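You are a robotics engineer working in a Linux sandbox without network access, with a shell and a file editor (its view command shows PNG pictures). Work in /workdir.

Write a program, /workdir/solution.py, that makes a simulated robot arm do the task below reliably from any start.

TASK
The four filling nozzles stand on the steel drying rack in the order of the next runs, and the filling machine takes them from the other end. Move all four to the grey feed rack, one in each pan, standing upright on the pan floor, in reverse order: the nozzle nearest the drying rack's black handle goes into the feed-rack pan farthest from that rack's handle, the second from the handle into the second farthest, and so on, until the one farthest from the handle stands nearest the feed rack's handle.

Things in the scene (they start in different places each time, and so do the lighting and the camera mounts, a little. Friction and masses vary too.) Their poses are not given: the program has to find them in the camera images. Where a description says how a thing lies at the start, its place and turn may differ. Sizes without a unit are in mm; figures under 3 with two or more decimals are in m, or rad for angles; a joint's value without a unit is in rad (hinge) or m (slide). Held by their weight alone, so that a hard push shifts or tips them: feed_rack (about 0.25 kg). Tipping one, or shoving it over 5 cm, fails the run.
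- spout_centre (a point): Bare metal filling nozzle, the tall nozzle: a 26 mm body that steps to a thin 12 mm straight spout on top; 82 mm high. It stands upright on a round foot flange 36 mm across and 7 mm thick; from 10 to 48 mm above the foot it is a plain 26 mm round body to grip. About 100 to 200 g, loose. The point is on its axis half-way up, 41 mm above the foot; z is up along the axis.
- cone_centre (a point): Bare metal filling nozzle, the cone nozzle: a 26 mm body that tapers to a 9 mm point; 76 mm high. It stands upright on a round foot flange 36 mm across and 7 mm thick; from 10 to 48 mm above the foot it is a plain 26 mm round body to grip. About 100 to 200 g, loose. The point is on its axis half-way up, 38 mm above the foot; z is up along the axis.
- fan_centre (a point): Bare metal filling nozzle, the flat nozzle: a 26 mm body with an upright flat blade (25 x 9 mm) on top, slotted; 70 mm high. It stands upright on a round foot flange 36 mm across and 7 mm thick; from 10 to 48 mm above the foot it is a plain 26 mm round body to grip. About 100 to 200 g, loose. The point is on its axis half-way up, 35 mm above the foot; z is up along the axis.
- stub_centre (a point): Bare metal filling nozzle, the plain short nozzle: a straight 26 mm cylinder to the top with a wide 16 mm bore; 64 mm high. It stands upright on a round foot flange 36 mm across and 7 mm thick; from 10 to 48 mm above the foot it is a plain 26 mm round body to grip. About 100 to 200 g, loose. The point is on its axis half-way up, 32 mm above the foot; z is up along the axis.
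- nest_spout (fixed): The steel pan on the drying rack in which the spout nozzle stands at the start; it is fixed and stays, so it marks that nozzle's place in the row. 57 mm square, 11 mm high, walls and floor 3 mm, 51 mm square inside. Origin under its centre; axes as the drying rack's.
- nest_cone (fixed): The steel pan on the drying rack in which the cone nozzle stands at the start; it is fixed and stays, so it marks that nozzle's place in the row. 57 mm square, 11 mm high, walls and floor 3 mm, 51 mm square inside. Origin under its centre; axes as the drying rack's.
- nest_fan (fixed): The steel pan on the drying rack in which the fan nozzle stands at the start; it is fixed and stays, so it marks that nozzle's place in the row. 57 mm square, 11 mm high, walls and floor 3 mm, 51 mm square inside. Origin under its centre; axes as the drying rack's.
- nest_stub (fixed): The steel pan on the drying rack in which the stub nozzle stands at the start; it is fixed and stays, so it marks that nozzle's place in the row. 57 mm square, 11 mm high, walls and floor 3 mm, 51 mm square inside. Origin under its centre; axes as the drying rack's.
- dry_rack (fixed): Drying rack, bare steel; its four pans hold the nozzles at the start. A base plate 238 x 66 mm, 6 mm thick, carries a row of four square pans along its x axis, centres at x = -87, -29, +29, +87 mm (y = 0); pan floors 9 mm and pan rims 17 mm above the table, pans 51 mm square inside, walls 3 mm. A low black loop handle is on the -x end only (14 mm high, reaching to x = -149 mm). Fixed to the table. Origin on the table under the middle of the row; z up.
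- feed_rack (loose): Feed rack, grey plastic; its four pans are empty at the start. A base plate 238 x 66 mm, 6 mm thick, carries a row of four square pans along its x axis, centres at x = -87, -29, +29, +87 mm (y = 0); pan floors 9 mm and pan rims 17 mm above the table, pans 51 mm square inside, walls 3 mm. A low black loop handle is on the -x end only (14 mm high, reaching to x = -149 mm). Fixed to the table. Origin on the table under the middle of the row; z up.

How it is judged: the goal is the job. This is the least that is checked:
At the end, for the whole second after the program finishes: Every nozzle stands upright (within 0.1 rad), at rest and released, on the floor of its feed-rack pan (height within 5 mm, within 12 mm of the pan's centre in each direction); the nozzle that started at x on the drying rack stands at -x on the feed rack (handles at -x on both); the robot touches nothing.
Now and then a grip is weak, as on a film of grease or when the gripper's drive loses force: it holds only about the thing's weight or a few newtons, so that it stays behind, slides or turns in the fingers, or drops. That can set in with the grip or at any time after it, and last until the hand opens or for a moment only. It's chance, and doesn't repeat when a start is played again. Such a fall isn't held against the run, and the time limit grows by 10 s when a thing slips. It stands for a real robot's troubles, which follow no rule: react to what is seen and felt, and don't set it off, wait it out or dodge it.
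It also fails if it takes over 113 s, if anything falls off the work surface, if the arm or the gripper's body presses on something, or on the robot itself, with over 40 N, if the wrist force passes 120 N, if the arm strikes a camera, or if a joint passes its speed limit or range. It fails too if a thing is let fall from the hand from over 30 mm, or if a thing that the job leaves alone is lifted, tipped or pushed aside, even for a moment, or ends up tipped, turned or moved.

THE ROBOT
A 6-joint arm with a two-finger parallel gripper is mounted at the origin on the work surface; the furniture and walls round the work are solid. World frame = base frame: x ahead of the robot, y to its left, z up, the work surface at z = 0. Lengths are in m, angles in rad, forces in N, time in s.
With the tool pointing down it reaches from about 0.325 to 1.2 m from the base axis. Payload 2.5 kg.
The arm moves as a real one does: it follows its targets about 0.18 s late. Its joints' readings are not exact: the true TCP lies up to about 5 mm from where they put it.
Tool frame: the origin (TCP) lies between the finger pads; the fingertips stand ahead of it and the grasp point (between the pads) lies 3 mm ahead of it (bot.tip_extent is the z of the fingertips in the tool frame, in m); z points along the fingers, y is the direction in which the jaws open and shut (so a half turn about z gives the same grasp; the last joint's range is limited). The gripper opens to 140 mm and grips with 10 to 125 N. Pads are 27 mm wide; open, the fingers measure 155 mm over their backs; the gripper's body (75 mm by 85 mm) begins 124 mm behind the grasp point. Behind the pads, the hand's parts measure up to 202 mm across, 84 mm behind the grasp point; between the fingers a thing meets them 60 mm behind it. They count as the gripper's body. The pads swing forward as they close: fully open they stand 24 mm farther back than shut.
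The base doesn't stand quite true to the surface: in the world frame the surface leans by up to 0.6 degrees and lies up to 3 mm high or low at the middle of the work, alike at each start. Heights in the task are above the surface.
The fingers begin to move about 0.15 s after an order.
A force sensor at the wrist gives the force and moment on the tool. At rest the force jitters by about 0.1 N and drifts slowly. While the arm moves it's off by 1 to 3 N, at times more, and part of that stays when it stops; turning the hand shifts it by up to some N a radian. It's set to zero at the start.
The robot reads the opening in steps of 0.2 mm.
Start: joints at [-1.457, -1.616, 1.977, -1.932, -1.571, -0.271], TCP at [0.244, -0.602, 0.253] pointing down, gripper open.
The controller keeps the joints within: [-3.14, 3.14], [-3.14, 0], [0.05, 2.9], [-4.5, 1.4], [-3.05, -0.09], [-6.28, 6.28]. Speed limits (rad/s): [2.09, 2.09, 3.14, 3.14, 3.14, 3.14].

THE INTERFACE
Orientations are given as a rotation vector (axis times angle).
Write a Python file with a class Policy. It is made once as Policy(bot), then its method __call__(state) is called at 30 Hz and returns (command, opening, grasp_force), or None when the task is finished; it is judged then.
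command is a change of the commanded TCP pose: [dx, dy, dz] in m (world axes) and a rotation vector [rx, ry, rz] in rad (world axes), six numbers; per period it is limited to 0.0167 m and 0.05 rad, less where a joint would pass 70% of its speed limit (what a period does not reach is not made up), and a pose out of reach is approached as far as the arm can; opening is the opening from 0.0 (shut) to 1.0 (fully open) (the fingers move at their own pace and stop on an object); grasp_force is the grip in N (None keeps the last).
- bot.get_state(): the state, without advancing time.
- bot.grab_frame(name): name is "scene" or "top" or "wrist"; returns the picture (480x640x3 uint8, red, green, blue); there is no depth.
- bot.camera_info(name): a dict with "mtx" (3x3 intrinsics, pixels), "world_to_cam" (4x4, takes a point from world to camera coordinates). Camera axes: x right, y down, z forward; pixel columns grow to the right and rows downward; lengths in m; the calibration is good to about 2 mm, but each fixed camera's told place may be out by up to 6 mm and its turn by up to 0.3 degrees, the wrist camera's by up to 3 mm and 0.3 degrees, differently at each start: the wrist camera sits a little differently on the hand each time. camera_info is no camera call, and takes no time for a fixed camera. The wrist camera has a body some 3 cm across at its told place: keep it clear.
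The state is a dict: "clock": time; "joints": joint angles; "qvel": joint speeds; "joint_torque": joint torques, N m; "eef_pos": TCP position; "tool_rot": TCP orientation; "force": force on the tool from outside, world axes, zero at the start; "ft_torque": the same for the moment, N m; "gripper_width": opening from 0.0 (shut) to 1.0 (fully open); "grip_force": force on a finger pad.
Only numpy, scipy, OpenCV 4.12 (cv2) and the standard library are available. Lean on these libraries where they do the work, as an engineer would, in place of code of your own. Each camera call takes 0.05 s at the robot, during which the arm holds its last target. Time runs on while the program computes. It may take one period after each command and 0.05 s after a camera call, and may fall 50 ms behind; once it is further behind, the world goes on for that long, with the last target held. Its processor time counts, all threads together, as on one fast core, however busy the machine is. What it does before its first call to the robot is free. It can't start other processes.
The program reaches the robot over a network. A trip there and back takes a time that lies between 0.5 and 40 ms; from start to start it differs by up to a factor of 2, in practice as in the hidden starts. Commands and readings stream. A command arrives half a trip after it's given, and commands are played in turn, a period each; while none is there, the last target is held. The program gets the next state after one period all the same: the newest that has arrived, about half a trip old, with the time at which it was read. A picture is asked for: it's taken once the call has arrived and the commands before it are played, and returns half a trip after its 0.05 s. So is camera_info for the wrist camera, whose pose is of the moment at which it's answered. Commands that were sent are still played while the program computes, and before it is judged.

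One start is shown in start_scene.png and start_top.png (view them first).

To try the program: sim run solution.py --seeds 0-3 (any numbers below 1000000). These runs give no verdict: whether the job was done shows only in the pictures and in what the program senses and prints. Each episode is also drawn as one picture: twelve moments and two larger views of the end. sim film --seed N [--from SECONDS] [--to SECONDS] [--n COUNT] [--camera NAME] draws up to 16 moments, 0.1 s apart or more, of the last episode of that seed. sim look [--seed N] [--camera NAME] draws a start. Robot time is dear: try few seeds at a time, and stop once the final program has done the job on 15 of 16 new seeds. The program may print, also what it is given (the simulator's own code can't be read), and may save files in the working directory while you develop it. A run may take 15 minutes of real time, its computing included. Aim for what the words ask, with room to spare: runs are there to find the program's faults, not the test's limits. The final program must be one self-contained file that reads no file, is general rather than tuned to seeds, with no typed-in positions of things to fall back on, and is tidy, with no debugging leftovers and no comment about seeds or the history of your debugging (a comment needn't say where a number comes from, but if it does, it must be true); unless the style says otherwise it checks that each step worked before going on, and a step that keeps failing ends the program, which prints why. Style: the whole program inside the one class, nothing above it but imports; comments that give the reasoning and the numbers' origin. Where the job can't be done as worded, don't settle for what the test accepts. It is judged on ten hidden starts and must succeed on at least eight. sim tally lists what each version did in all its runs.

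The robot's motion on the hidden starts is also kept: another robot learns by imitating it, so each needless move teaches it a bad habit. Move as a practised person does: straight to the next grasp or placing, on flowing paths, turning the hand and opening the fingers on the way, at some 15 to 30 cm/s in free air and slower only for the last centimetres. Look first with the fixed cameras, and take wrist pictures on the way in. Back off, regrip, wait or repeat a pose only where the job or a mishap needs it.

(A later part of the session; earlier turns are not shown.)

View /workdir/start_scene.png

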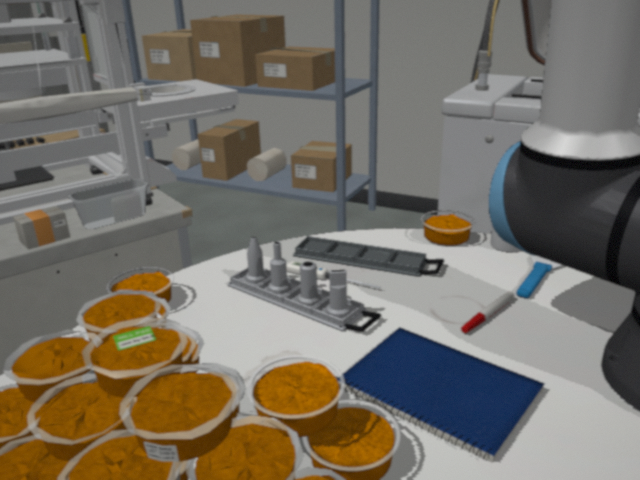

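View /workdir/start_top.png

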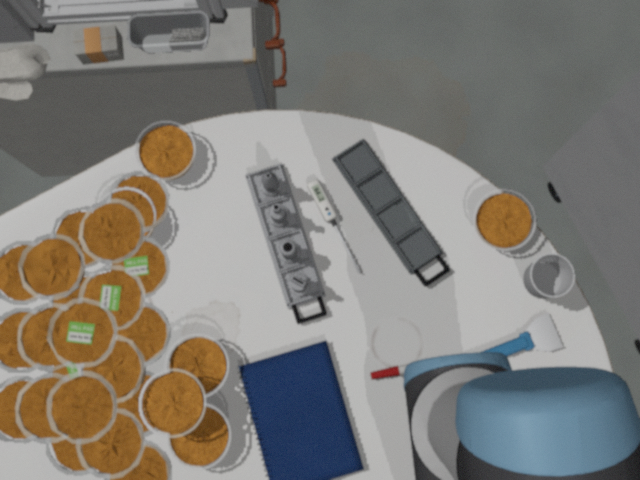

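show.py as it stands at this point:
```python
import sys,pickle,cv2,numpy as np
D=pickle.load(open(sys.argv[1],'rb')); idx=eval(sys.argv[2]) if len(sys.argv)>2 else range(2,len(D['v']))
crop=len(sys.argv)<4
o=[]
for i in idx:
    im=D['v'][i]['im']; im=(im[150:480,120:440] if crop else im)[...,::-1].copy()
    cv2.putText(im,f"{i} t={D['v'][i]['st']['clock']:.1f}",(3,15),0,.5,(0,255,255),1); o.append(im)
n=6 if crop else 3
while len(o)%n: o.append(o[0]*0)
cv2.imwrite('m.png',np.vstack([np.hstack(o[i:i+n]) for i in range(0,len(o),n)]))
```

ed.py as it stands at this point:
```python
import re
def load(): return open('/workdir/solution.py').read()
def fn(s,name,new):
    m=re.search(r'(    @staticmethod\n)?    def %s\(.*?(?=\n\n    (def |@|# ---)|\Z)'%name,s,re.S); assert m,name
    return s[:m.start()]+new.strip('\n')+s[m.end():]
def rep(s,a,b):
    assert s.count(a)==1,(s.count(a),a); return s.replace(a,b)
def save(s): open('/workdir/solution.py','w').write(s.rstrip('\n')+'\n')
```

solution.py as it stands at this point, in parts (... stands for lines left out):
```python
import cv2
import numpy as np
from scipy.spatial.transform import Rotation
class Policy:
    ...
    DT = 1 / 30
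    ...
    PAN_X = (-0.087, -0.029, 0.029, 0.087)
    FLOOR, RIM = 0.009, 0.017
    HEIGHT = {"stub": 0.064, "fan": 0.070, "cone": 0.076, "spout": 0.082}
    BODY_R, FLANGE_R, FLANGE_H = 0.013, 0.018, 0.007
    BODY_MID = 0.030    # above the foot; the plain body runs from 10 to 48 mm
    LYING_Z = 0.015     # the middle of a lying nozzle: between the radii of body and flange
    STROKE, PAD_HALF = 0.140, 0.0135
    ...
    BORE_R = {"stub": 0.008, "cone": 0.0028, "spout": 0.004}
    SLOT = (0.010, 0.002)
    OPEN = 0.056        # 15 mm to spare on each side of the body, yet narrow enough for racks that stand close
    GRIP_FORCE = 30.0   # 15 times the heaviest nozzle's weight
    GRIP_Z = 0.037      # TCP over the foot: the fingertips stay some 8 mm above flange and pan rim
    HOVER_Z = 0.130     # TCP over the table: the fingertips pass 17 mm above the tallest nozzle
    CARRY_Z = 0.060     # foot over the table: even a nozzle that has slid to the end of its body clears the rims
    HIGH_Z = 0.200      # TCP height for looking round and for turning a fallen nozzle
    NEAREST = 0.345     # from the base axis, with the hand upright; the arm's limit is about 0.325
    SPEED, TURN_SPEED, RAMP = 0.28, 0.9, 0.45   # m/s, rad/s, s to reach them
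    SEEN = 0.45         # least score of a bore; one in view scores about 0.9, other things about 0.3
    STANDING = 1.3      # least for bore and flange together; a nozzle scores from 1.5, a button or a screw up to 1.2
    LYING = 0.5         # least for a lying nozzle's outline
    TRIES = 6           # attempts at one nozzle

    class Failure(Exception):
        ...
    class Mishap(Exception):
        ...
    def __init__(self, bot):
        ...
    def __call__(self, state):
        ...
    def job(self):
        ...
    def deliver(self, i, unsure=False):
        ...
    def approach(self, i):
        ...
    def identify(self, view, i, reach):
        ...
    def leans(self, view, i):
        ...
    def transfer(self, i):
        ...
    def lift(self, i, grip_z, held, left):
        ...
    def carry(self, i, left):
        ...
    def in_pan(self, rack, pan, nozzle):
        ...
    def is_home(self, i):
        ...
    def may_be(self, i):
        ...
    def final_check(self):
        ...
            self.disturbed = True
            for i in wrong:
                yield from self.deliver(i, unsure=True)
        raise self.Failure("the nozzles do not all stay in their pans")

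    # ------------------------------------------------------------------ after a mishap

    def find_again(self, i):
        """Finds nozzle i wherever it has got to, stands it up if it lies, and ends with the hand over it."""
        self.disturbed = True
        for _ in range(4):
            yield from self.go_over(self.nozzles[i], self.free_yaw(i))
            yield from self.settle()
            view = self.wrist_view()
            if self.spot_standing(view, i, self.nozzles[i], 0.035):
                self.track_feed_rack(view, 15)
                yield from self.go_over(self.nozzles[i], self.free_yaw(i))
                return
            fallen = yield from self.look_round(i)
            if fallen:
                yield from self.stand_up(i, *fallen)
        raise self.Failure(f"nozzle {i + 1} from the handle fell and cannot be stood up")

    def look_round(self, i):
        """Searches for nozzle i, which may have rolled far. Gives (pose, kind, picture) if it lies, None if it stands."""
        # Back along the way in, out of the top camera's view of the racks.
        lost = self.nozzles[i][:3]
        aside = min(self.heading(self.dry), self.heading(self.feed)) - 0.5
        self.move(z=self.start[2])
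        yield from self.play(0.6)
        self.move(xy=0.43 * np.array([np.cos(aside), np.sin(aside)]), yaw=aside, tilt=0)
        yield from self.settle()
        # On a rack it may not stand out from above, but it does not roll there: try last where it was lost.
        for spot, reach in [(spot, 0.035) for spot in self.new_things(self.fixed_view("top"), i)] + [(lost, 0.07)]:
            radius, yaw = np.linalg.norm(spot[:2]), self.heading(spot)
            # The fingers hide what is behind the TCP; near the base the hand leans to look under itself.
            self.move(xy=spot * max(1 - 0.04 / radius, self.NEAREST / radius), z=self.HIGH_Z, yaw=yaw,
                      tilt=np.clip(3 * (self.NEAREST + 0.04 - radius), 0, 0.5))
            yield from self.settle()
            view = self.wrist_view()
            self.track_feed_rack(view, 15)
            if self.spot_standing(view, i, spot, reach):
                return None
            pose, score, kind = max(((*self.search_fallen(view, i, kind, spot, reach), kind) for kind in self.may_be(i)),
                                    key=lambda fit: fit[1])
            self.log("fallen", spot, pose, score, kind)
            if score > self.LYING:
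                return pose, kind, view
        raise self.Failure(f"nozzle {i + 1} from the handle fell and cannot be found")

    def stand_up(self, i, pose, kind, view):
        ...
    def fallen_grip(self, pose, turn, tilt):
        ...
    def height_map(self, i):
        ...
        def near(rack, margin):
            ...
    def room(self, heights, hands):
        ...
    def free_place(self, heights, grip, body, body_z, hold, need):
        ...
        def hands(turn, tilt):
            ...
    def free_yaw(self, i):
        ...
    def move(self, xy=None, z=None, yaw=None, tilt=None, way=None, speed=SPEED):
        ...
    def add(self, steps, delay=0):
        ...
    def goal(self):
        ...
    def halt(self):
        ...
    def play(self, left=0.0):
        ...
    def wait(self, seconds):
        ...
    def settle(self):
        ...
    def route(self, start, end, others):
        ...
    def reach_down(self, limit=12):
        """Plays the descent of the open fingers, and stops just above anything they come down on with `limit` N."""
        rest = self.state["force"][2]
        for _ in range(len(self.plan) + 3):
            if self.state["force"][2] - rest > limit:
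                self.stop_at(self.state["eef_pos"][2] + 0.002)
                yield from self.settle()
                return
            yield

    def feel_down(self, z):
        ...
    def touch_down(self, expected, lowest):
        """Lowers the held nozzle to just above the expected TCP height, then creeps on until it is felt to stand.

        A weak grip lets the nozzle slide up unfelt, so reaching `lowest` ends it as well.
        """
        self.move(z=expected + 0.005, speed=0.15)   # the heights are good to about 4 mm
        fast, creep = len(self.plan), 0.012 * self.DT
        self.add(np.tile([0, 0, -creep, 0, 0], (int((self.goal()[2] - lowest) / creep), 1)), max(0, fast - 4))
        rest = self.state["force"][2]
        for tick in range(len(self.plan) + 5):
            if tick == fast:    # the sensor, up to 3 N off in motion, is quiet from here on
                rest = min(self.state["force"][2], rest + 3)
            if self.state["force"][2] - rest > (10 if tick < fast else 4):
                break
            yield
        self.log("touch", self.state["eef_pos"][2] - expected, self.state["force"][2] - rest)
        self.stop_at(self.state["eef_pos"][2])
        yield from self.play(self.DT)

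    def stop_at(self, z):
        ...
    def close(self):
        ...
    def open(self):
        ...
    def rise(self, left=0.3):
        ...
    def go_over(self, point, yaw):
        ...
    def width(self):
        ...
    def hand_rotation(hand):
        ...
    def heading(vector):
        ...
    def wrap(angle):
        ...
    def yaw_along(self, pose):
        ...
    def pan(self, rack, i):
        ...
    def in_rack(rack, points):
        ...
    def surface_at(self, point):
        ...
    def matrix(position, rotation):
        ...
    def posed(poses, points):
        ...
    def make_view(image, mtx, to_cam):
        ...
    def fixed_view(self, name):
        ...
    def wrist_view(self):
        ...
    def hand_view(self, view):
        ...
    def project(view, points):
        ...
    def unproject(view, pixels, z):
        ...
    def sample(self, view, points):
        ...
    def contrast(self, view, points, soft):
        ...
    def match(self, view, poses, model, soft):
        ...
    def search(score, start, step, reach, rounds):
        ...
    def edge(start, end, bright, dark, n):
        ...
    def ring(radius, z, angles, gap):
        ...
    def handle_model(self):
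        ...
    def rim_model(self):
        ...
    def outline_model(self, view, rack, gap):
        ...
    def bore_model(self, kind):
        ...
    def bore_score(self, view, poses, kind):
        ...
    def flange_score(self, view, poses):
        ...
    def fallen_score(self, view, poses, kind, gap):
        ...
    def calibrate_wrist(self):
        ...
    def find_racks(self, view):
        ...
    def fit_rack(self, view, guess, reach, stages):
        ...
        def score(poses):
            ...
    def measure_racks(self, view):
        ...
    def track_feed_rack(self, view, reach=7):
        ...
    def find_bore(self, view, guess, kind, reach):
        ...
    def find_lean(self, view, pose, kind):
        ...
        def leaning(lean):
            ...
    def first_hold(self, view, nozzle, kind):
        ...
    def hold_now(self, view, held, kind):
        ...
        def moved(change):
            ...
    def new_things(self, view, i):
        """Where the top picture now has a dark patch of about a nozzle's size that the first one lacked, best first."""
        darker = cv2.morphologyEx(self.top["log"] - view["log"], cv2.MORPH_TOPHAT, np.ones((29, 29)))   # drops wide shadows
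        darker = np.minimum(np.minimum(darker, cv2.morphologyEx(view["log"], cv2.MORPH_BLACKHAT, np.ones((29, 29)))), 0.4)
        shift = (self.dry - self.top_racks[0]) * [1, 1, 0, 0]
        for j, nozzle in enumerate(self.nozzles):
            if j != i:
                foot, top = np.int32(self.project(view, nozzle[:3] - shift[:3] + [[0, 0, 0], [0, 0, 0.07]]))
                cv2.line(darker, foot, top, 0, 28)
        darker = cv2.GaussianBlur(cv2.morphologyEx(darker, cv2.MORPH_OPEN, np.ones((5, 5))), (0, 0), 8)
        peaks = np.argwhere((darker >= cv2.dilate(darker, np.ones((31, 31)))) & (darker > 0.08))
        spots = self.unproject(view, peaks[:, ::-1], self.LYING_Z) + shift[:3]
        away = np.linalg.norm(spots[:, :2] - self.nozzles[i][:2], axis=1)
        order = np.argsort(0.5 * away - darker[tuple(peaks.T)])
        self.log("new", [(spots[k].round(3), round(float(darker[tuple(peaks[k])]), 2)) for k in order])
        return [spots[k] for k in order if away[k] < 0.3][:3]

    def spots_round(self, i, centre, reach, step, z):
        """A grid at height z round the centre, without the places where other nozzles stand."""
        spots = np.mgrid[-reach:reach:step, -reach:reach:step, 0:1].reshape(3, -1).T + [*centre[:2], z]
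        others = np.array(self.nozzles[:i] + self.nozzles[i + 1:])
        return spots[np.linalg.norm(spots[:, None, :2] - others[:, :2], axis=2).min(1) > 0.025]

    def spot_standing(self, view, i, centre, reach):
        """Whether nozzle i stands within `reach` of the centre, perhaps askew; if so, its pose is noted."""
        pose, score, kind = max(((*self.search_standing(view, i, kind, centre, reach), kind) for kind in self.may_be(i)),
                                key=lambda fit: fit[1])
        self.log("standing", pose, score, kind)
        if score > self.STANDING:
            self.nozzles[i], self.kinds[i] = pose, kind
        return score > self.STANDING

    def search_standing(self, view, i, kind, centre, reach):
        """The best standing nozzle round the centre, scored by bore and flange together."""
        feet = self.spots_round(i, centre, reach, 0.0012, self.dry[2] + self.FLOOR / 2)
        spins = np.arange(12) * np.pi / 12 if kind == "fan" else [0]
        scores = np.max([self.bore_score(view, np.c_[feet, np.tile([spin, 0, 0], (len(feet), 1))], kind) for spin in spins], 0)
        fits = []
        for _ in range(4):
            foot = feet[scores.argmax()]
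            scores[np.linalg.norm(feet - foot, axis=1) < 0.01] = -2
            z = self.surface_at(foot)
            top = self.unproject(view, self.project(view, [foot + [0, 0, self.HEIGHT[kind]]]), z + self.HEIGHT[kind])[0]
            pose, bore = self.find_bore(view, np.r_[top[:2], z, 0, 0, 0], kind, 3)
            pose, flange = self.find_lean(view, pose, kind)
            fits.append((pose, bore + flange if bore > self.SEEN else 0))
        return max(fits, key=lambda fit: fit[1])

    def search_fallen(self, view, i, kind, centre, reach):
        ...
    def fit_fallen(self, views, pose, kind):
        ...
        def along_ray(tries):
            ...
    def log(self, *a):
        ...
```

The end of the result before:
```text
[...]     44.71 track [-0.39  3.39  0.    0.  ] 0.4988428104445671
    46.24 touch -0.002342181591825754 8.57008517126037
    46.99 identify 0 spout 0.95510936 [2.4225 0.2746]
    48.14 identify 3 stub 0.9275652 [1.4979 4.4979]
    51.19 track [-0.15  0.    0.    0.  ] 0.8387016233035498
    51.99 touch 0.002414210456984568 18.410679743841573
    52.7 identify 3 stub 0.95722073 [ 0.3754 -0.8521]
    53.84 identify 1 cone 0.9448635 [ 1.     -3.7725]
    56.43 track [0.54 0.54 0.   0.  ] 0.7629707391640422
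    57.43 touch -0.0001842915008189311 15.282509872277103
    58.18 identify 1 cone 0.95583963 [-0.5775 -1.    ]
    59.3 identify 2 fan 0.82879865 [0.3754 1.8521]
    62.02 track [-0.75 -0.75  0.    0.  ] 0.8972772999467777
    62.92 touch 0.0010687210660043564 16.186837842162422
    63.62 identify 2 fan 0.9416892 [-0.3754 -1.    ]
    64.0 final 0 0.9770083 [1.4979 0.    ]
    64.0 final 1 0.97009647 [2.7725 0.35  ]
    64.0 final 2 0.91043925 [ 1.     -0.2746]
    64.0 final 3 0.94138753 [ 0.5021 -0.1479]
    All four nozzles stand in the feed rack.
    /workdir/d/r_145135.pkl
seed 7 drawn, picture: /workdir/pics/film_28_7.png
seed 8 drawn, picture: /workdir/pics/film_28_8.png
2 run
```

```bash
cd /workdir; python3 show.py d/r_145135.pkl "[6,7,8,10,13,14,15,16,17]" full; sim film --seed 8 --from 23 --to 38 --n 16 --camera scene
```

View /workdir/m.png

View /workdir/pics/film_28_8.png

```text
picture: /workdir/pics/part_2_8.png
```

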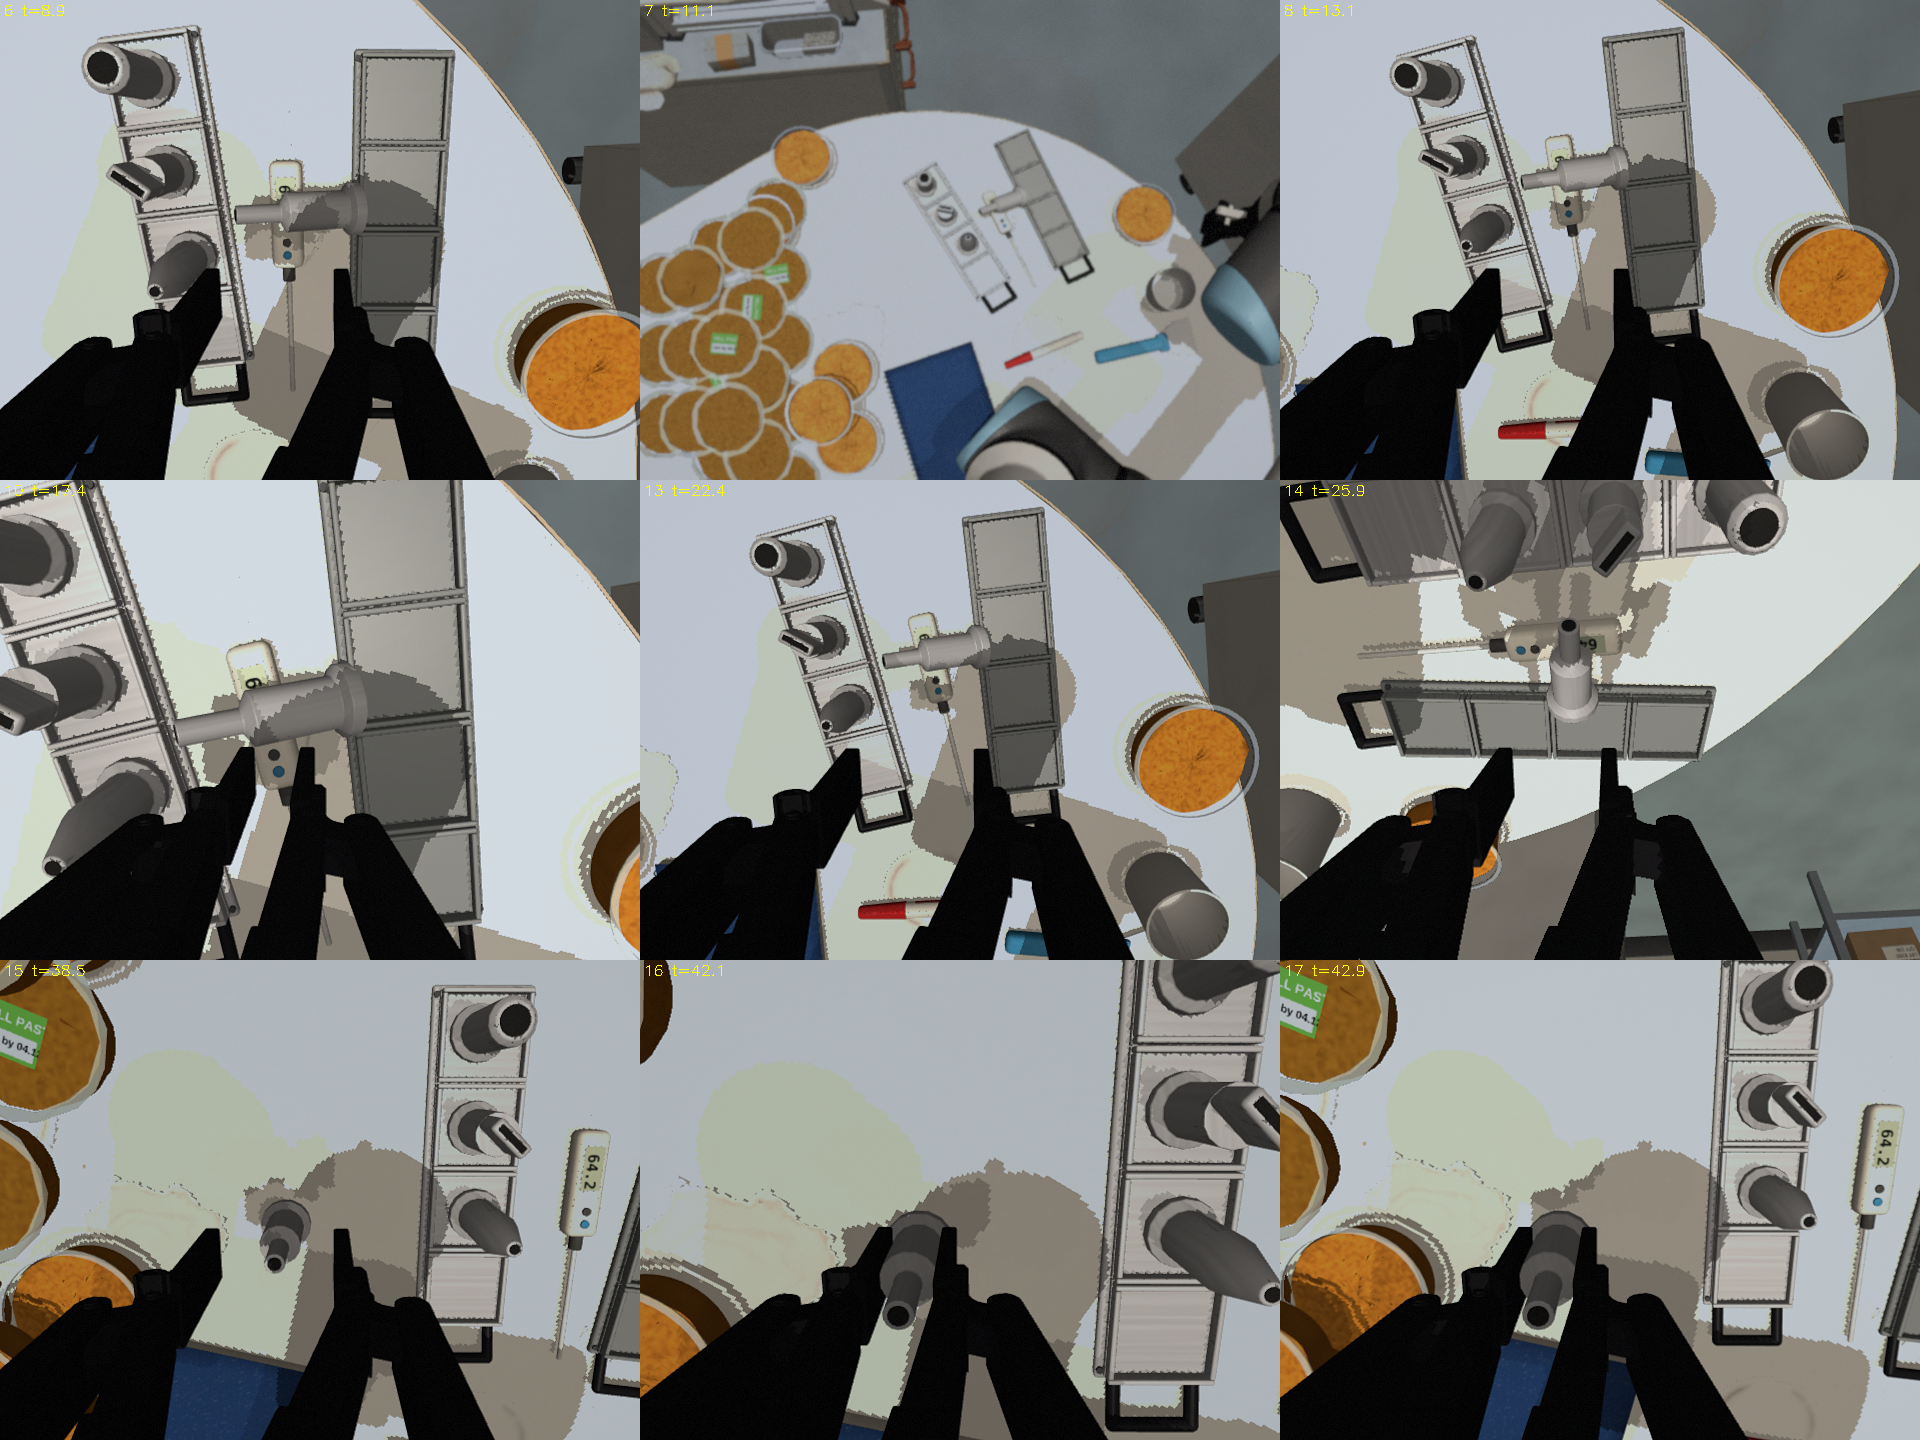

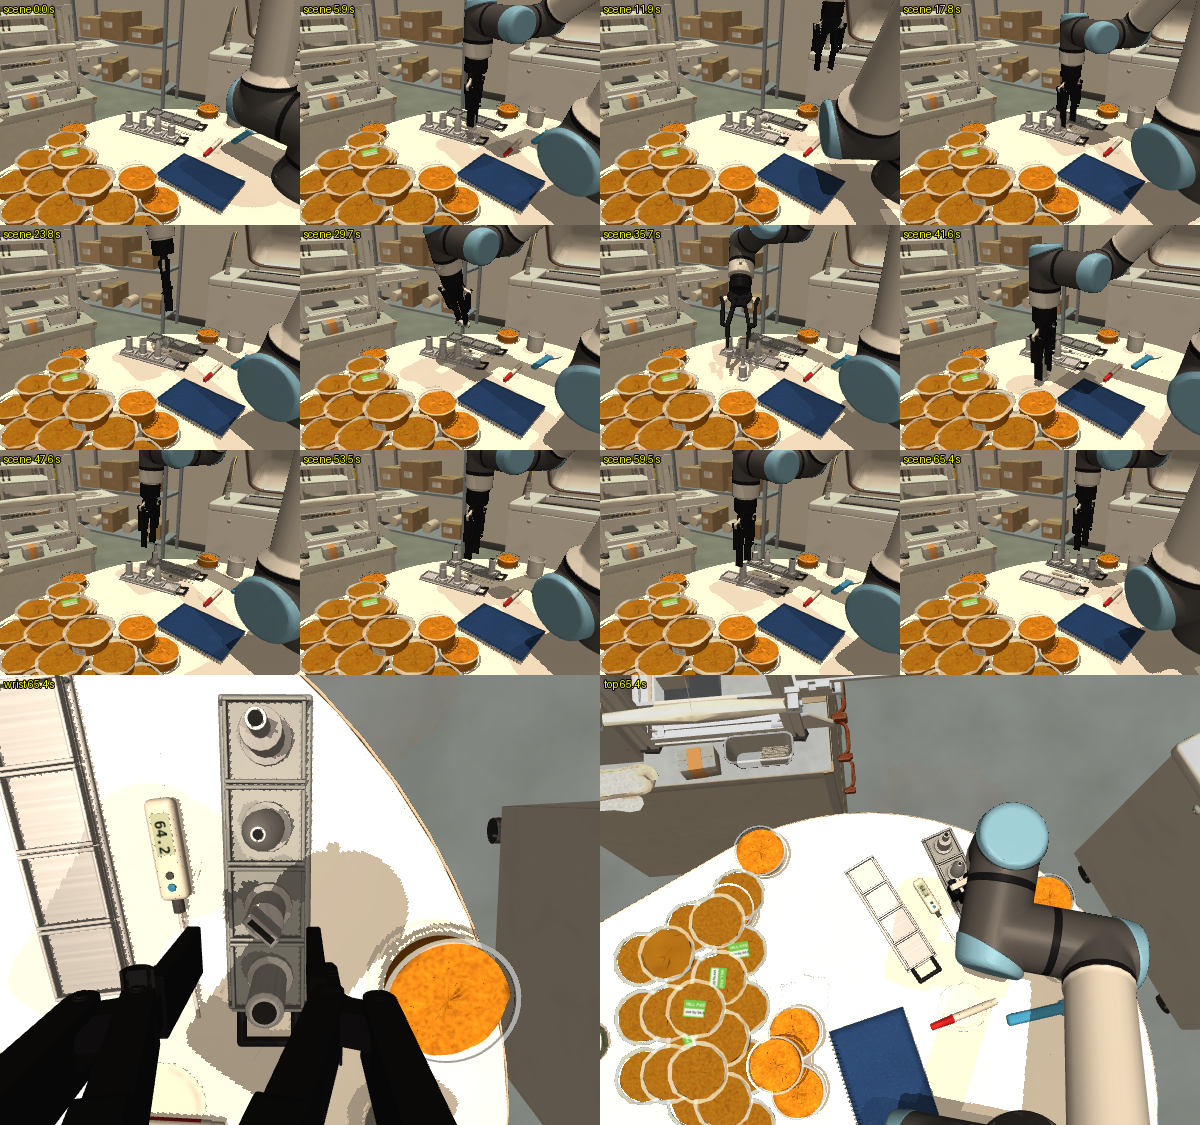

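```bash
cd /workdir; cat > t10.py <<'E'
import pickle,numpy as np,cv2,sys
from solution import Policy
np.set_printoptions(precision=1,suppress=True,linewidth=220)
P=Policy(None)
D=pickle.load(open('d/r_953914.pkl','rb')); P.dry,P.feed=D['dry'],D['feed']; P.tool_to_cam=D['he']; P.wrist_mtx=D['v'][0]['K']
print(D['kinds'],[P.in_rack(P.feed,n)*1e3 for n in D['noz']])
for j,V in enumerate(D['v']):
    if j<3: continue
    v=P.make_view(V['im'],V['K'],V['T']); st=V['st']
    if st['gripper_width']<.3:
        h=P.hand_view(v); p,s,k=max(((*P.find_bore(h,np.array([0,0,-.037,0,0,0]),k,8),k) for k in P.HEIGHT),key=lambda t:t[1]); print(j,round(st['clock'],1),'held',k,p[:2]*1e3,round(s,2),'tcp in feed',P.in_rack(P.feed,st['eef_pos'])*1e3)
    else: print(j,round(st['clock'],1),'open tcp in feed',P.in_rack(P.feed,st['eef_pos'])*1e3)
V=D['v'][-1]; v=P.make_view(V['im'],V['K'],V['T']); im=cv2.resize(V['im'],None,fx=2,fy=2)
for u in P.project(v,P.posed(P.feed,P.rims[:,0]))[0]: cv2.circle(im,tuple(np.int32(u*2+1)),1,(255,0,0),-1)
for i in range(4):
    for u in P.project(v,P.ring(.018,.007,np.arange(24)*np.pi/12,0)[:,0]+P.pan(P.feed,i)): cv2.circle(im,tuple(np.int32(u*2+1)),1,(0,255,0),-1)
cv2.imwrite('m.png',im[:,300:900,::-1])
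E
python3 t10.py; sed -n 75,175p solution.py
```

View /workdir/m.png

```text
['cone', 'stub', 'spout', 'fan'] [array([89.6,  1.2]), array([29.2, -0.3]), array([-29.3,  -0.2]), array([-83.7,  -0.9])]
3 4.0 open tcp in feed [-136.5 -188.5]
4 5.1 held cone [0.2 0.5] 0.91 tcp in feed [-137.6 -191.8]
5 5.5 held cone [0.2 0.5] 0.91 tcp in feed [-138.1 -191.4]
6 8.2 open tcp in feed [ -70.6 -123. ]
7 11.7 held cone [-3.  -1.2] 0.92 tcp in feed [ -90.1 -127.6]
8 12.1 held cone [-3.  -1.1] 0.92 tcp in feed [ -90.8 -127.2]
9 13.6 held cone [-3.  -1.1] 0.91 tcp in feed [83.4 -2. ]
10 15.6 open tcp in feed [89.   0.9]
11 16.9 open tcp in feed [  36.3 -213.6]
12 18.1 held fan [-0.2  0.2] 0.83 tcp in feed [  35.  -222.5]
13 18.4 held fan [-0.2  0.2] 0.85 tcp in feed [  34.6 -222.2]
14 20.0 held fan [-0.2  0.2] 0.83 tcp in feed [-84.7  -3.2]
15 21.6 open tcp in feed [-86.1  -0.4]
16 22.8 open tcp in feed [ -79.3 -193.4]
17 23.9 held stub [1.5 0.2] 0.92 tcp in feed [ -75.1 -198.6]
18 24.3 held stub [1.5 0.4] 0.92 tcp in feed [ -75.6 -198.2]
19 25.8 held stub [1.5 0.2] 0.93 tcp in feed [27.6 -3. ]
20 27.6 open tcp in feed [27.9 -0.6]
21 28.9 open tcp in feed [ -20.8 -203.7]
22 30.1 held spout [2.  0.3] 0.93 tcp in feed [ -20.2 -205.2]
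23 30.4 held spout [2.  0.3] 0.93 tcp in feed [ -20.7 -204.8]
24 31.8 held spout [2.  0.3] 0.93 tcp in feed [-29.   -3.4]
25 33.6 open tcp in feed [-30.1  -0.3]
26 34.0 open tcp in feed [-29.8  -0.3]
        turn = self.hand_rotation(self.hand + step) * self.hand_rotation(self.hand).inv()
        self.hand, self.plan = self.hand + step, self.plan[1:]
        return np.r_[step[:3], turn.as_rotvec()], self.opening / self.STROKE, self.GRIP_FORCE

    # ------------------------------------------------------------------ the job

    def job(self):
        tool = Rotation.from_rotvec(self.state["tool_rot"])
        self.hand = self.start = np.r_[self.state["eef_pos"], self.heading(tool.apply([1, 0, 0])), 0]
        self.calibrate_wrist()
        self.top = self.fixed_view("top")
        self.dry, self.feed = self.top_racks = self.find_racks(self.top)

        # Swing in at the starting height, from where the wrist camera sees both racks as the hand comes down.
        self.opening = self.OPEN
        self.move(xy=self.pan(self.dry, 0), yaw=self.yaw_along(self.dry))
        yield from self.play(0.4)
        self.move(z=self.HOVER_Z)
        yield from self.wait(0.3)
        self.measure_racks(self.wrist_view())
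        self.nozzles = [np.r_[self.pan(self.dry, i), 0, 0, 0] for i in range(4)]

        # In this order each next nozzle stands about opposite the pan just filled.
        for i in (0, 3, 1, 2):
            yield from self.deliver(i)
        yield from self.final_check()
        print("All four nozzles stand in the feed rack.")

    def deliver(self, i, unsure=False):
        """Brings the nozzle from starting pan i to its feed pan, whatever happens to it on the way."""
        for _ in range(self.TRIES):
            try:
                if unsure or not (yield from self.approach(i)):
                    yield from self.find_again(i)
                    if self.is_home(i):
                        return
                yield from self.transfer(i)
                return
            except self.Mishap as why:
                print(f"{self.state['clock']:.1f} s, nozzle {i + 1} from the handle: {why}")
                unsure = self.disturbed = True
                self.halt()
                yield from self.open()
        raise self.Failure(f"nozzle {i + 1} from the handle is not in its pan after {self.TRIES} attempts")

    def approach(self, i):
        """Comes down towards nozzle i in its drying pan and finds it on the way; False if it is not seen there."""
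        self.move(xy=self.nozzles[i], yaw=self.yaw_along(self.dry))
        yield from self.play(0.35)
        self.move(z=self.nozzles[i][2] + self.GRIP_Z, speed=0.2)
        yield from self.wait(0.35)      # the hand is now over it, and the descent has only just begun
        view = self.wrist_view()
        if self.identify(view, i, 9) and not (self.disturbed and self.leans(view, i)):
            return True
        self.halt()
        return False

    def identify(self, view, i, reach):
        """Finds nozzle i within `reach` mm of where it is thought to stand, and which kind it is."""
        fits = [(*self.find_bore(view, self.nozzles[i], kind, reach), kind) for kind in self.may_be(i)]
        pose, score, kind = max(fits, key=lambda fit: fit[1])
        self.log("identify", i, kind, score, (pose - self.nozzles[i])[:2] * 1e3)
        if score >= self.SEEN:
            self.nozzles[i], self.kinds[i] = pose, kind
        return score >= self.SEEN

    def leans(self, view, i):
        """Adds its lean to the pose of a nozzle just identified, and says whether it is past the task's 0.1 rad."""
        self.nozzles[i] = self.find_lean(view, self.nozzles[i], self.kinds[i])[0]
        return np.hypot(*self.nozzles[i][4:]) > 0.1

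    def transfer(self, i):
        """Grips the standing nozzle i, carries it over and stands it in its feed pan."""
        kind, start = self.kinds[i], self.nozzles[i]
        self.move(xy=self.posed(start, [0, 0, self.BODY_MID])[0, 0])
        if self.in_pan(self.dry, i, start):
            self.move(z=start[2] + self.GRIP_Z, speed=0.2)
            yield from self.reach_down()
        else:
            yield from self.feel_down(start[2] + self.GRIP_Z)
        yield from self.close()
        grip = self.goal()
        held = self.first_hold(self.wrist_view(), start, kind)

        way = self.route(grip, self.pan(self.feed, 3 - i), self.nozzles[:i] + self.nozzles[i + 1:])
        height = self.CARRY_Z if way is not None else self.FLOOR + max(self.HEIGHT.values()) + 0.02
        self.move(z=self.feed[2] + height - held[2])
        yield from self.lift(i, grip[2], held, 0.3 if way is not None else 0.1)
        self.move(way=way, xy=self.pan(self.feed, 3 - i), yaw=self.yaw_along(self.feed), speed=0.25)
        yield from self.carry(i, 0.25)
        self.move(z=self.feed[2] + self.FLOOR - held[2] + 0.003, speed=0.15)
        yield from self.carry(i, (len(self.plan) - 8) * self.DT)
        view = self.wrist_view()
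        self.track_feed_rack(view)
        now = self.hold_now(view, held, kind)
        if now is not held:
            print(f"{self.state['clock']:.1f} s, nozzle {i + 1} from the handle: it has moved in the fingers")
            self.disturbed = True
            self.halt()
            if now is None:
                now = held - [0, 0, 0.03, 0, 0, 0]      # not seen: feel for the floor from high up
```

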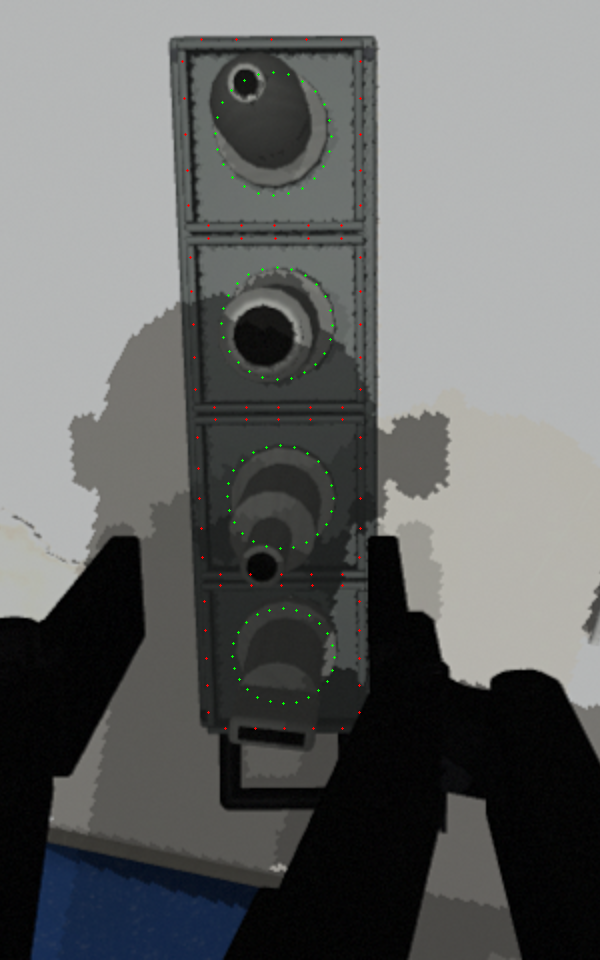

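```bash
cd /workdir; cat > e4.py <<'E'
from ed import *
s=load()
s=fn(s,'find_again','''
    def find_again(self, i):
        """Finds nozzle i wherever it has got to, stands it up if it lies, and ends with the hand over it."""
        self.disturbed = True
        for _ in range(4):
            yield from self.go_over(self.nozzles[i], self.free_yaw(i))
            yield from self.settle()
            view = self.wrist_view()
            self.track_feed_rack(view, knocked=True)
            stands = yield from self.spot_standing(view, i, self.nozzles[i], 0.035)
            fallen = None if stands else (yield from self.look_round(i))
            if not fallen:
                yield from self.go_over(self.nozzles[i], self.free_yaw(i))
                return
            yield from self.stand_up(i, *fallen)
        raise self.Failure(f"nozzle {i + 1} from the handle fell and cannot be stood up")

    def spot_standing(self, view, i, centre, reach):
        """Whether nozzle i stands within `reach` of the centre, perhaps askew; if so, its pose is noted."""
        pose, score, kind = max(((*self.search_standing(view, i, kind, centre, reach), kind) for kind in self.may_be(i)),
                                key=lambda fit: fit[1])
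        self.log("standing", pose, score, kind)
        if score < self.STANDING:
            return False
        if not (self.in_pan(self.dry, i, pose) or self.in_pan(self.feed, 3 - i, pose)):
            # A dark dot low on the table can look like a bore, but it seems to move when seen from elsewhere.
            radius = np.linalg.norm(pose[:2])
            stances = (pose[:2], pose[:2] * max(1 - 0.05 / radius, self.NEAREST / radius))
            yield from self.go_over(max(stances, key=lambda xy: np.linalg.norm(xy - self.hand[:2])), self.hand[3])
            yield from self.settle()
            second = self.wrist_view()
            _, score = self.search(lambda p: self.bore_score(second, p, kind), pose,
                                   [0.0007, 0.0007, 0, 0, 0, 0], [2, 2, 0, 0, 0, 0], 2)
            self.log("parallax", score)
            if score < self.SEEN:
                return False
        self.nozzles[i], self.kinds[i] = pose, kind
        return True
''')
a=s.rindex('    def spot_standing'); b=s.index('    def search_standing'); s=s[:a]+s[b:]
s=rep(s,'''            self.track_feed_rack(view, 15)
            if self.spot_standing(view, i, spot, reach):''','''            if (yield from self.spot_standing(view, i, spot, reach)):''')
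s=rep(s,'''        return [spots[k] for k in order if away[k] < 0.3][:3]''','''        # Nearer the base than 0.23 m the patches are the robot's own.
        return [spots[k] for k in order if away[k] < 0.3 and np.linalg.norm(spots[k, :2]) > 0.23][:3]''')
s=fn(s,'track_feed_rack','''
    def track_feed_rack(self, view, knocked=False):
        """The feed rack is loose, and the arm's error varies from place to place: find it again close by."""
        rack, score = self.fit_rack(view, self.feed, *((15, [(0, 0.012), (0, 0.004)]) if knocked else (7, [(0, 0)])))
        self.log("track", (rack - self.feed) * 1e3, score)
        if score > (0.55 if knocked else 0.35):     # the wider search needs more of the rack in view
            for i, nozzle in enumerate(self.nozzles):   # those already in it go along
                if self.is_home(i):
                    nozzle[:2] = self.posed(rack, [*self.in_rack(self.feed, nozzle), 0])[0, 0, :2]
            self.feed = rack
        elif self.disturbed and not knocked:
            self.track_feed_rack(view, knocked=True)
''')
s=rep(s,'''        rest = self.state["force"][2]
        for tick in range(len(self.plan) + 5):''','''        rest, width = self.state["force"][2], self.width()
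        for tick in range(len(self.plan) + 5):
            if self.width() < width - 0.003:    # it has slid out, and the closing fingers must not come down on it
                self.stop_at(self.state["eef_pos"][2] + 0.005)
                self.opening = self.OPEN
                yield from self.settle()
                return''')
s=rep(s,"0.28, 0.9, 0.45 ","0.28, 1.2, 0.45 ")
save(s)
E
python3 e4.py; . ./mk.sh; F=' lean \| grip \| hold \| calib \| racks \| final \| identify \| track '; mk 3 22 4 29; sim run dev.py --seeds 9-10 | grep -v "$F" | cut -c1-330;  mk 1 8 4 29; sim run dev.py --seeds 11-12 | grep -v "$F"| cut -c1-330
```

```text
seed 9: stopped at 113.01 s: out of time (113.01 s, 2.39 s of it while the program computed)
  peaks (forces smoothed over 0.04 s; joint_speed as a share of its limit): {'wrist_N': 38.85, 'joint_speed': 0.59}
  printed:
    id 035429
    3.05 measure [-0.0066 -0.0066  0.      0.    ] [ 0.5046  0.0968 -0.0047  0.5331] 0.8942011850790904 [ 0.4516  0.2911 -0.002   0.573 ] 0.6282668269341269
    8.22 touch -0.003635613216324121 14.010242999393975
    13.7 touch 0.0030668137759477243 5.138628554847963
    13.7 s, nozzle 4 from the handle: it slipped out of the fingers
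    15.13 standing [ 0.3991  0.2261 -0.0033  0.      0.1737  0.0941] 1.441592091638669 cone
    16.48 parallax 0.7161512
    22.02 touch 0.007171038373520261 9.497056507282785
    22.7 s, nozzle 4 from the handle: it does not stand on the floor of its pan
    23.18 standing [ 0.3823  0.2603  0.011   0.      0.2637 -0.0887] 0 cone
    25.76 new [(array([0.344, 0.28 , 0.015]), 0.21), (array([0.145, 0.154, 0.015]), 0.27), (array([ 0.071, -0.022,  0.015]), 0.34), (array([ 0.466, -0.179,  0.015]), 0.35), (array([0.132, 0.057, 0.015]), 0.28), (array([ 0.296, -0.193,  0.015]), 0.34), (array([ 0.467, -0.224,  0.015]), 0.33), (array([0.192, 0.113, 0.015]), 0.19),
    28.1 standing [ 0.3244  0.26   -0.0033  0.     -0.1759  0.1841] 0 cone
    28.1 fallen [0.3443 0.2796 0.015 ] [0.3553 0.2901 0.0103 2.1881 1.6708] 0.6197081 cone
    28.1 room [-0.1171 -0.0896  0.021   0.021  -0.0363  0.0192 -0.1142  0.0153]
    30.73 two views [0.3552 0.2915 0.0272 2.2281 1.6498] 0.57573295
    33.76 free 0.023912939463402214 0.08292249
    33.76 place [0.33   0.325  0.0214 0.6412 0.    ] [ 0.33    0.325  -0.0047]
    37.62 touch 0.0032143006739406774 6.408870365016151
    38.99 standing [ 0.3446  0.2997 -0.0033  0.      0.      0.0477] 0 cone
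    41.84 new [(array([0.31 , 0.311, 0.015]), 0.18), (array([0.145, 0.154, 0.015]), 0.28), (array([ 0.071, -0.022,  0.015]), 0.34), (array([0.314, 0.258, 0.015]), 0.15), (array([0.132, 0.057, 0.015]), 0.28), (array([ 0.466, -0.179,  0.015]), 0.35), (array([ 0.296, -0.193,  0.015]), 0.34), (array([0.19 , 0.113, 0.015]), 0.19), (a
    44.31 standing [ 0.3256  0.259  -0.0033  0.     -0.2817  0.0941] 0 cone
    44.31 fallen [0.31   0.3115 0.015 ] [0.3259 0.3206 0.0253 0.624  1.6708] 0.8903946 cone
    44.31 room [ 0.0492  0.052   0.0559  0.0159  0.0541 -0.0532  0.0502 -0.2932]
    46.33 two views [0.3264 0.3215 0.0133 0.624  1.6108] 0.8583116
    49.41 free 0.040568690015494124 0.08292249
    49.41 place [ 0.3357  0.3127  0.0394  2.0071 -0.8608] [ 0.33    0.325  -0.0047]
    53.84 touch -0.0011246398203329719 10.272698638684346
    57.04 standing [ 0.3365  0.3131 -0.0033  0.     -0.0063  0.0117] 1.666309018042237 cone
    58.01 parallax 0.7529398
    63.73 touch 0.006007375892525417 17.810921753661052
    64.4 s, nozzle 4 from the handle: it does not stand on the floor of its pan
    64.9 standing [ 0.3838  0.2604  0.011   0.      0.2713 -0.1184] 0 cone
    67.47 new [(array([0.347, 0.281, 0.015]), 0.2), (array([0.146, 0.154, 0.015]), 0.28), (array([ 0.071, -0.022,  0.015]), 0.34), (array([ 0.466, -0.179,  0.015]), 0.35), (array([0.132, 0.057, 0.015]), 0.28), (array([ 0.296, -0.193,  0.015]), 0.34), (array([ 0.467, -0.224,  0.015]), 0.33), (array([0.192, 0.113, 0.015]), 0.19), 
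    69.81 standing [ 0.3284  0.2719 -0.0033  0.     -0.0243  0.1453] 0 cone
    69.81 fallen [0.3475 0.2813 0.015 ] [0.3583 0.293  0.0103 2.0969 1.6708] 0.67058206 cone
    69.81 room [-0.0879 -0.0606  0.021   0.021  -0.0363  0.0192 -0.0785  0.0153]
    72.36 two views [0.3613 0.2898 0.024  2.0615 1.3172] 0.51380116
    75.61 free 0.026417224962603195 0.08292249
    75.61 place [0.33   0.325  0.0244 0.6412 0.    ] [ 0.33    0.325  -0.0047]
    79.54 touch 0.00011278215099589164 7.24125790939767
    80.91 standing [ 0.3474  0.2998 -0.0033  0.     -0.0013  0.0104] 0 cone
    83.72 new [(array([0.315, 0.315, 0.015]), 0.18), (array([0.145, 0.154, 0.015]), 0.28), (array([ 0.071, -0.022,  0.015]), 0.34), (array([0.314, 0.258, 0.015]), 0.15), (array([0.132, 0.057, 0.015]), 0.28), (array([ 0.466, -0.179,  0.015]), 0.35), (array([ 0.296, -0.193,  0.015]), 0.34), (array([0.192, 0.113, 0.015]), 0.19), (a
    86.19 standing [ 0.3254  0.2595 -0.0033  0.     -0.2817  0.1156] 0 cone
    86.19 fallen [0.3148 0.3148 0.015 ] [0.3312 0.3249 0.0247 0.6311 1.6708] 0.8800152 cone
    86.19 room [ 0.044   0.0515  0.0554  0.0154  0.0536 -0.0538  0.0497 -0.2743]
    88.05 two views [0.3314 0.3255 0.0132 0.6396 1.6108] 0.8610537
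    91.23 free 0.04318645612158651 0.08292249
    91.23 place [ 0.3507  0.3277  0.0394  2.0074 -0.8608] [ 0.345   0.34   -0.0047]
    95.7 touch -0.0015424411469423804 8.49510168445752
    98.9 standing [ 0.3505  0.3281 -0.0033  0.     -0.0063  0.0117] 1.6560090374018257 cone
    99.93 parallax 0.7326904
    105.53 touch 0.006074274104643333 25.559912313446663
    106.2 s, nozzle 4 from the handle: it does not stand on the floor of its pan
    106.72 standing [ 0.3838  0.2604  0.011   0.      0.2713 -0.1184] 0 cone
    109.37 new [(array([0.349, 0.281, 0.015]), 0.2), (array([0.146, 0.154, 0.015]), 0.28), (array([ 0.071, -0.022,  0.015]), 0.34), (array([ 0.466, -0.179,  0.015]), 0.35), (array([0.132, 0.057, 0.015]), 0.28), (array([ 0.296, -0.193,  0.015]), 0.34), (array([ 0.467, -0.224,  0.015]), 0.33), (array([0.192, 0.113, 0.015]), 0.19),
    111.71 standing [ 0.3303  0.2752 -0.0033  0.      0.0193  0.1273] 0 cone
    111.71 fallen [0.3491 0.2813 0.015 ] [0.3592 0.2953 0.0253 2.0927 1.6708] 0.65266705 cone
    111.71 room [-0.073  -0.0457  0.0559  0.0559 -0.0214  0.0341 -0.0636  0.0302]
seed 10: ran (48.72 s, 2.22 s of it while the program computed)
  peaks (forces smoothed over 0.04 s; joint_speed as a share of its limit): {'wrist_N': 20.81, 'joint_speed': 0.39}
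  printed:
    id 607265
    3.54 measure [-0.0009 -0.0034  0.      0.    ] [ 0.4806  0.1983 -0.0045  0.3195] 0.9431487367016632 [ 0.5176  0.0759 -0.0051  0.554 ] 0.7801704316905205
    8.2 touch -0.001918338150861669 13.994315090895187
    13.2 touch 0.003718227650427744 5.825182761909775
    13.2 s, nozzle 4 from the handle: it slipped out of the fingers
    14.62 standing [ 0.5072  0.0575  0.0039  0.     -0.072  -0.036 ] 0 cone
    16.74 new [(array([ 0.47 , -0.071,  0.015]), 0.31), (array([ 0.453, -0.203,  0.015]), 0.35), (array([0.433, 0.018, 0.015]), 0.24), (array([ 0.452, -0.256,  0.015]), 0.34), (array([ 0.279, -0.216,  0.015]), 0.31), (array([ 0.497, -0.325,  0.015]), 0.33), (array([ 0.244, -0.303,  0.015]), 0.34), (array([0.148, 0.147, 0.015]), 
    18.01 standing [ 0.4832 -0.0543 -0.0048  0.     -0.1017 -0.144 ] 0 cone
    18.01 fallen [ 0.4705 -0.0709  0.015 ] [ 0.463  -0.0521  0.0105  0.6036  1.6708] 0.42736304 cone
    19.34 standing [ 0.4317 -0.1592 -0.0048  0.      0.306  -0.126 ] 0 cone
    19.34 fallen [ 0.4534 -0.203   0.015 ] [ 0.4379 -0.1669  0.0105  0.4947  1.6708] 0.30864644 cone
    21.02 standing [ 0.4272  0.0168  0.0079  0.     -0.108  -0.1017] 0.933349224371914 cone
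    21.02 fallen [0.4328 0.0176 0.015 ] [0.4104 0.0252 0.0152 0.9021 1.6708] 0.5491222 cone
    21.02 room [ 0.0189  0.0218  0.0257  0.0257  0.0239 -0.0106  0.0199 -0.1596]
    23.21 two views [0.4114 0.025  0.0149 0.9618 1.7207] 0.44243252
    26.9 s, nozzle 4 from the handle: the fingers shut to 5 mm, not on its body
    29.18 standing [ 0.4251  0.0275  0.0079  0.     -0.0859  0.0733] 0 cone
    31.12 new [(array([ 0.47 , -0.011,  0.015]), 0.31), (array([ 0.47 , -0.071,  0.015]), 0.31), (array([ 0.453, -0.203,  0.015]), 0.35), (array([ 0.452, -0.256,  0.015]), 0.35), (array([ 0.279, -0.216,  0.015]), 0.31), (array([0.522, 0.01 , 0.015]), 0.23), (array([ 0.244, -0.303,  0.015]), 0.34), (array([ 0.497, -0.325,  0.015]
    32.56 standing [ 0.4867 -0.0402 -0.0048  0.     -0.1967 -0.0167] 0 cone
    32.56 fallen [ 0.4705 -0.0109  0.015 ] [0.4413 0.004  0.0173 2.34   1.6708] 0.4499162 cone
    33.65 standing [ 0.4852 -0.0234 -0.0048  0.      0.2056 -0.0013] 0 cone
    33.65 fallen [ 0.4705 -0.0709  0.015 ] [ 0.5014 -0.0407  0.0105  3.0176  1.6708] 0.40570015 cone
    35.02 standing [ 0.4322 -0.1587 -0.0048  0.      0.3136 -0.1336] 0 cone
    35.02 fallen [ 0.4534 -0.203   0.015 ] [ 0.4375 -0.1669  0.0105  0.4947  1.6708] 0.309179 cone
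    36.8 standing [ 0.3931 -0.0184 -0.0048  0.     -0.0887  0.2956] 0 cone
    36.8 fallen [0.4114 0.025  0.0079] [0.4116 0.0236 0.0105 0.1485 1.6708] 0.5726567 cone
    36.8 room [-0.045  -0.0386  0.021   0.021  -0.0338 -0.1367 -0.0427 -0.4347]
    38.38 two views [0.4122 0.0237 0.0105 0.1414 1.6395] 0.3464849
    39.66 standing [ 0.4242  0.028   0.0079  0.     -0.0679  0.0837] 0 cone
    41.62 new [(array([ 0.47 , -0.013,  0.015]), 0.31), (array([ 0.47 , -0.071,  0.015]), 0.31), (array([ 0.45 , -0.209,  0.015]), 0.34), (array([ 0.452, -0.255,  0.015]), 0.35), (array([0.522, 0.01 , 0.015]), 0.23), (array([ 0.279, -0.216,  0.015]), 0.31), (array([ 0.244, -0.303,  0.015]), 0.34), (array([ 0.497, -0.325,  0.015]
    43.04 standing [ 0.4878 -0.0397 -0.0048  0.     -0.1863 -0.0319] 0 cone
    43.04 fallen [ 0.4704 -0.0126  0.015 ] [0.4685 0.0022 0.0105 3.812  1.6708] 0.44768032 cone
    44.08 standing [ 0.4638 -0.0335 -0.0048  0.      0.0783  0.2713] 0 cone
    44.08 fallen [ 0.4705 -0.0709  0.015 ] [ 0.4734 -0.0431  0.0255  0.0775  1.6708] 0.4620996 cone
    45.48 standing [ 0.4133 -0.2079 -0.0048  0.      0.0104  0.0297] 0 cone
    45.48 fallen [ 0.4498 -0.2094  0.015 ] [ 0.4139 -0.1824  0.0133  3.7442  1.6708] 0.3062582 cone
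    47.21 standing [ 0.3619 -0.0064 -0.0048  0.      0.0347 -0.162 ] 0 cone
    47.21 fallen [0.4122 0.0237 0.0079] [0.4429 0.022  0.0255 2.9671 1.6708] 0.47654688 cone
    Stopped: nozzle 4 from the handle fell and cannot be found
    /workdir/d/r_607265.pkl
seed 9 drawn, picture: /workdir/pics/film_30_9.png
seed 10 drawn, picture: /workdir/pics/film_30_10.png
2 run
seed 11: ran (37.4 s, 0.53 s of it while the program computed)
  peaks (forces smoothed over 0.04 s; joint_speed as a share of its limit): {'wrist_N': 32.3, 'joint_speed': 0.43}
  printed:
    id 425753
    3.79 measure [ 0.0075 -0.0016  0.      0.    ] [ 0.4646  0.2737 -0.0057  0.2983] 0.6196974076750278 [ 0.5263  0.1913 -0.0088  0.3403] 0.5437807905130677
    8.46 touch 0.00013243218111615856 11.052656513018427
    13.51 touch 0.004514020339600661 20.475372033398983
    18.98 touch -0.00699420766556956 12.181134575417133
    19.0 s, nozzle 2 from the handle: it slipped out of the fingers
    20.49 standing [ 0.5089  0.212  -0.0073  0.     -0.2043 -0.0679] 1.4932579147206928 spout
    21.57 parallax 0.9609296
    27.25 touch -0.004279189410698207 12.681873296006833
    31.22 touch -0.0023664553972302313 3.115425729800208
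    31.79 standing [ 0.4931  0.2811  0.0033 -1.3142 -0.0063  0.0104] 1.9433596598879057 fan
    34.96 touch 0.0028590190775968152 18.77114515123278
    All four nozzles stand in the feed rack.
    /workdir/d/r_425753.pkl
seed 12: ran (48.72 s, 0.33 s of it while the program computed)
  peaks (forces smoothed over 0.04 s; joint_speed as a share of its limit): {'wrist_N': 32.5, 'joint_speed': 0.36}
  printed:
    id 348863
    3.25 measure [ 0.     -0.0091  0.      0.    ] [ 0.5003  0.1534 -0.0033  0.5019] 0.9224323908211873 [ 0.4851  0.3145 -0.0033  0.5679] 0.622152534434646
    8.19 touch -0.0016138837779605952 13.410657197167058
    13.63 touch 0.002231444673535525 19.437569877259563
    19.68 touch -0.01234168572753229 10.56416987338041
    19.7 s, nozzle 2 from the handle: it slipped out of the fingers
    21.51 standing [ 0.482   0.1553  0.0097  0.     -0.0347  0.0297] 0.8813723651606412 spout
    23.72 new [(array([ 0.472, -0.12 ,  0.015]), 0.33), (array([0.477, 0.237, 0.015]), 0.18), (array([ 0.473, -0.166,  0.015]), 0.34), (array([0.159, 0.218, 0.015]), 0.31), (array([0.073, 0.009, 0.015]), 0.37), (array([ 0.542, -0.226,  0.015]), 0.33), (array([ 0.33 , -0.098,  0.015]), 0.28), (array([ 0.401, -0.137,  0.015]), 0.2
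    25.72 standing [ 0.4684  0.2385 -0.0033  0.      0.0041  0.1481] 1.451032654135386 spout
    26.82 parallax 0.9524592
    32.19 touch 0.0020443503950656403 7.71947733082361
    37.2 touch 0.00524485059070718 11.297603360987237
    37.9 s, nozzle 3 from the handle: it does not stand on the floor of its pan
    38.77 standing [ 0.4515  0.2932  0.0057  0.     -0.1017  0.2403] 1.348217015630349 cone
    39.8 parallax 0.9762596
    45.77 touch -0.004204419436198398 5.125688187945912
    All four nozzles stand in the feed rack.
    /workdir/d/r_348863.pkl
seed 11 drawn, picture: /workdir/pics/film_32_11.png
seed 12 drawn, picture: /workdir/pics/film_32_12.png
2 run
```

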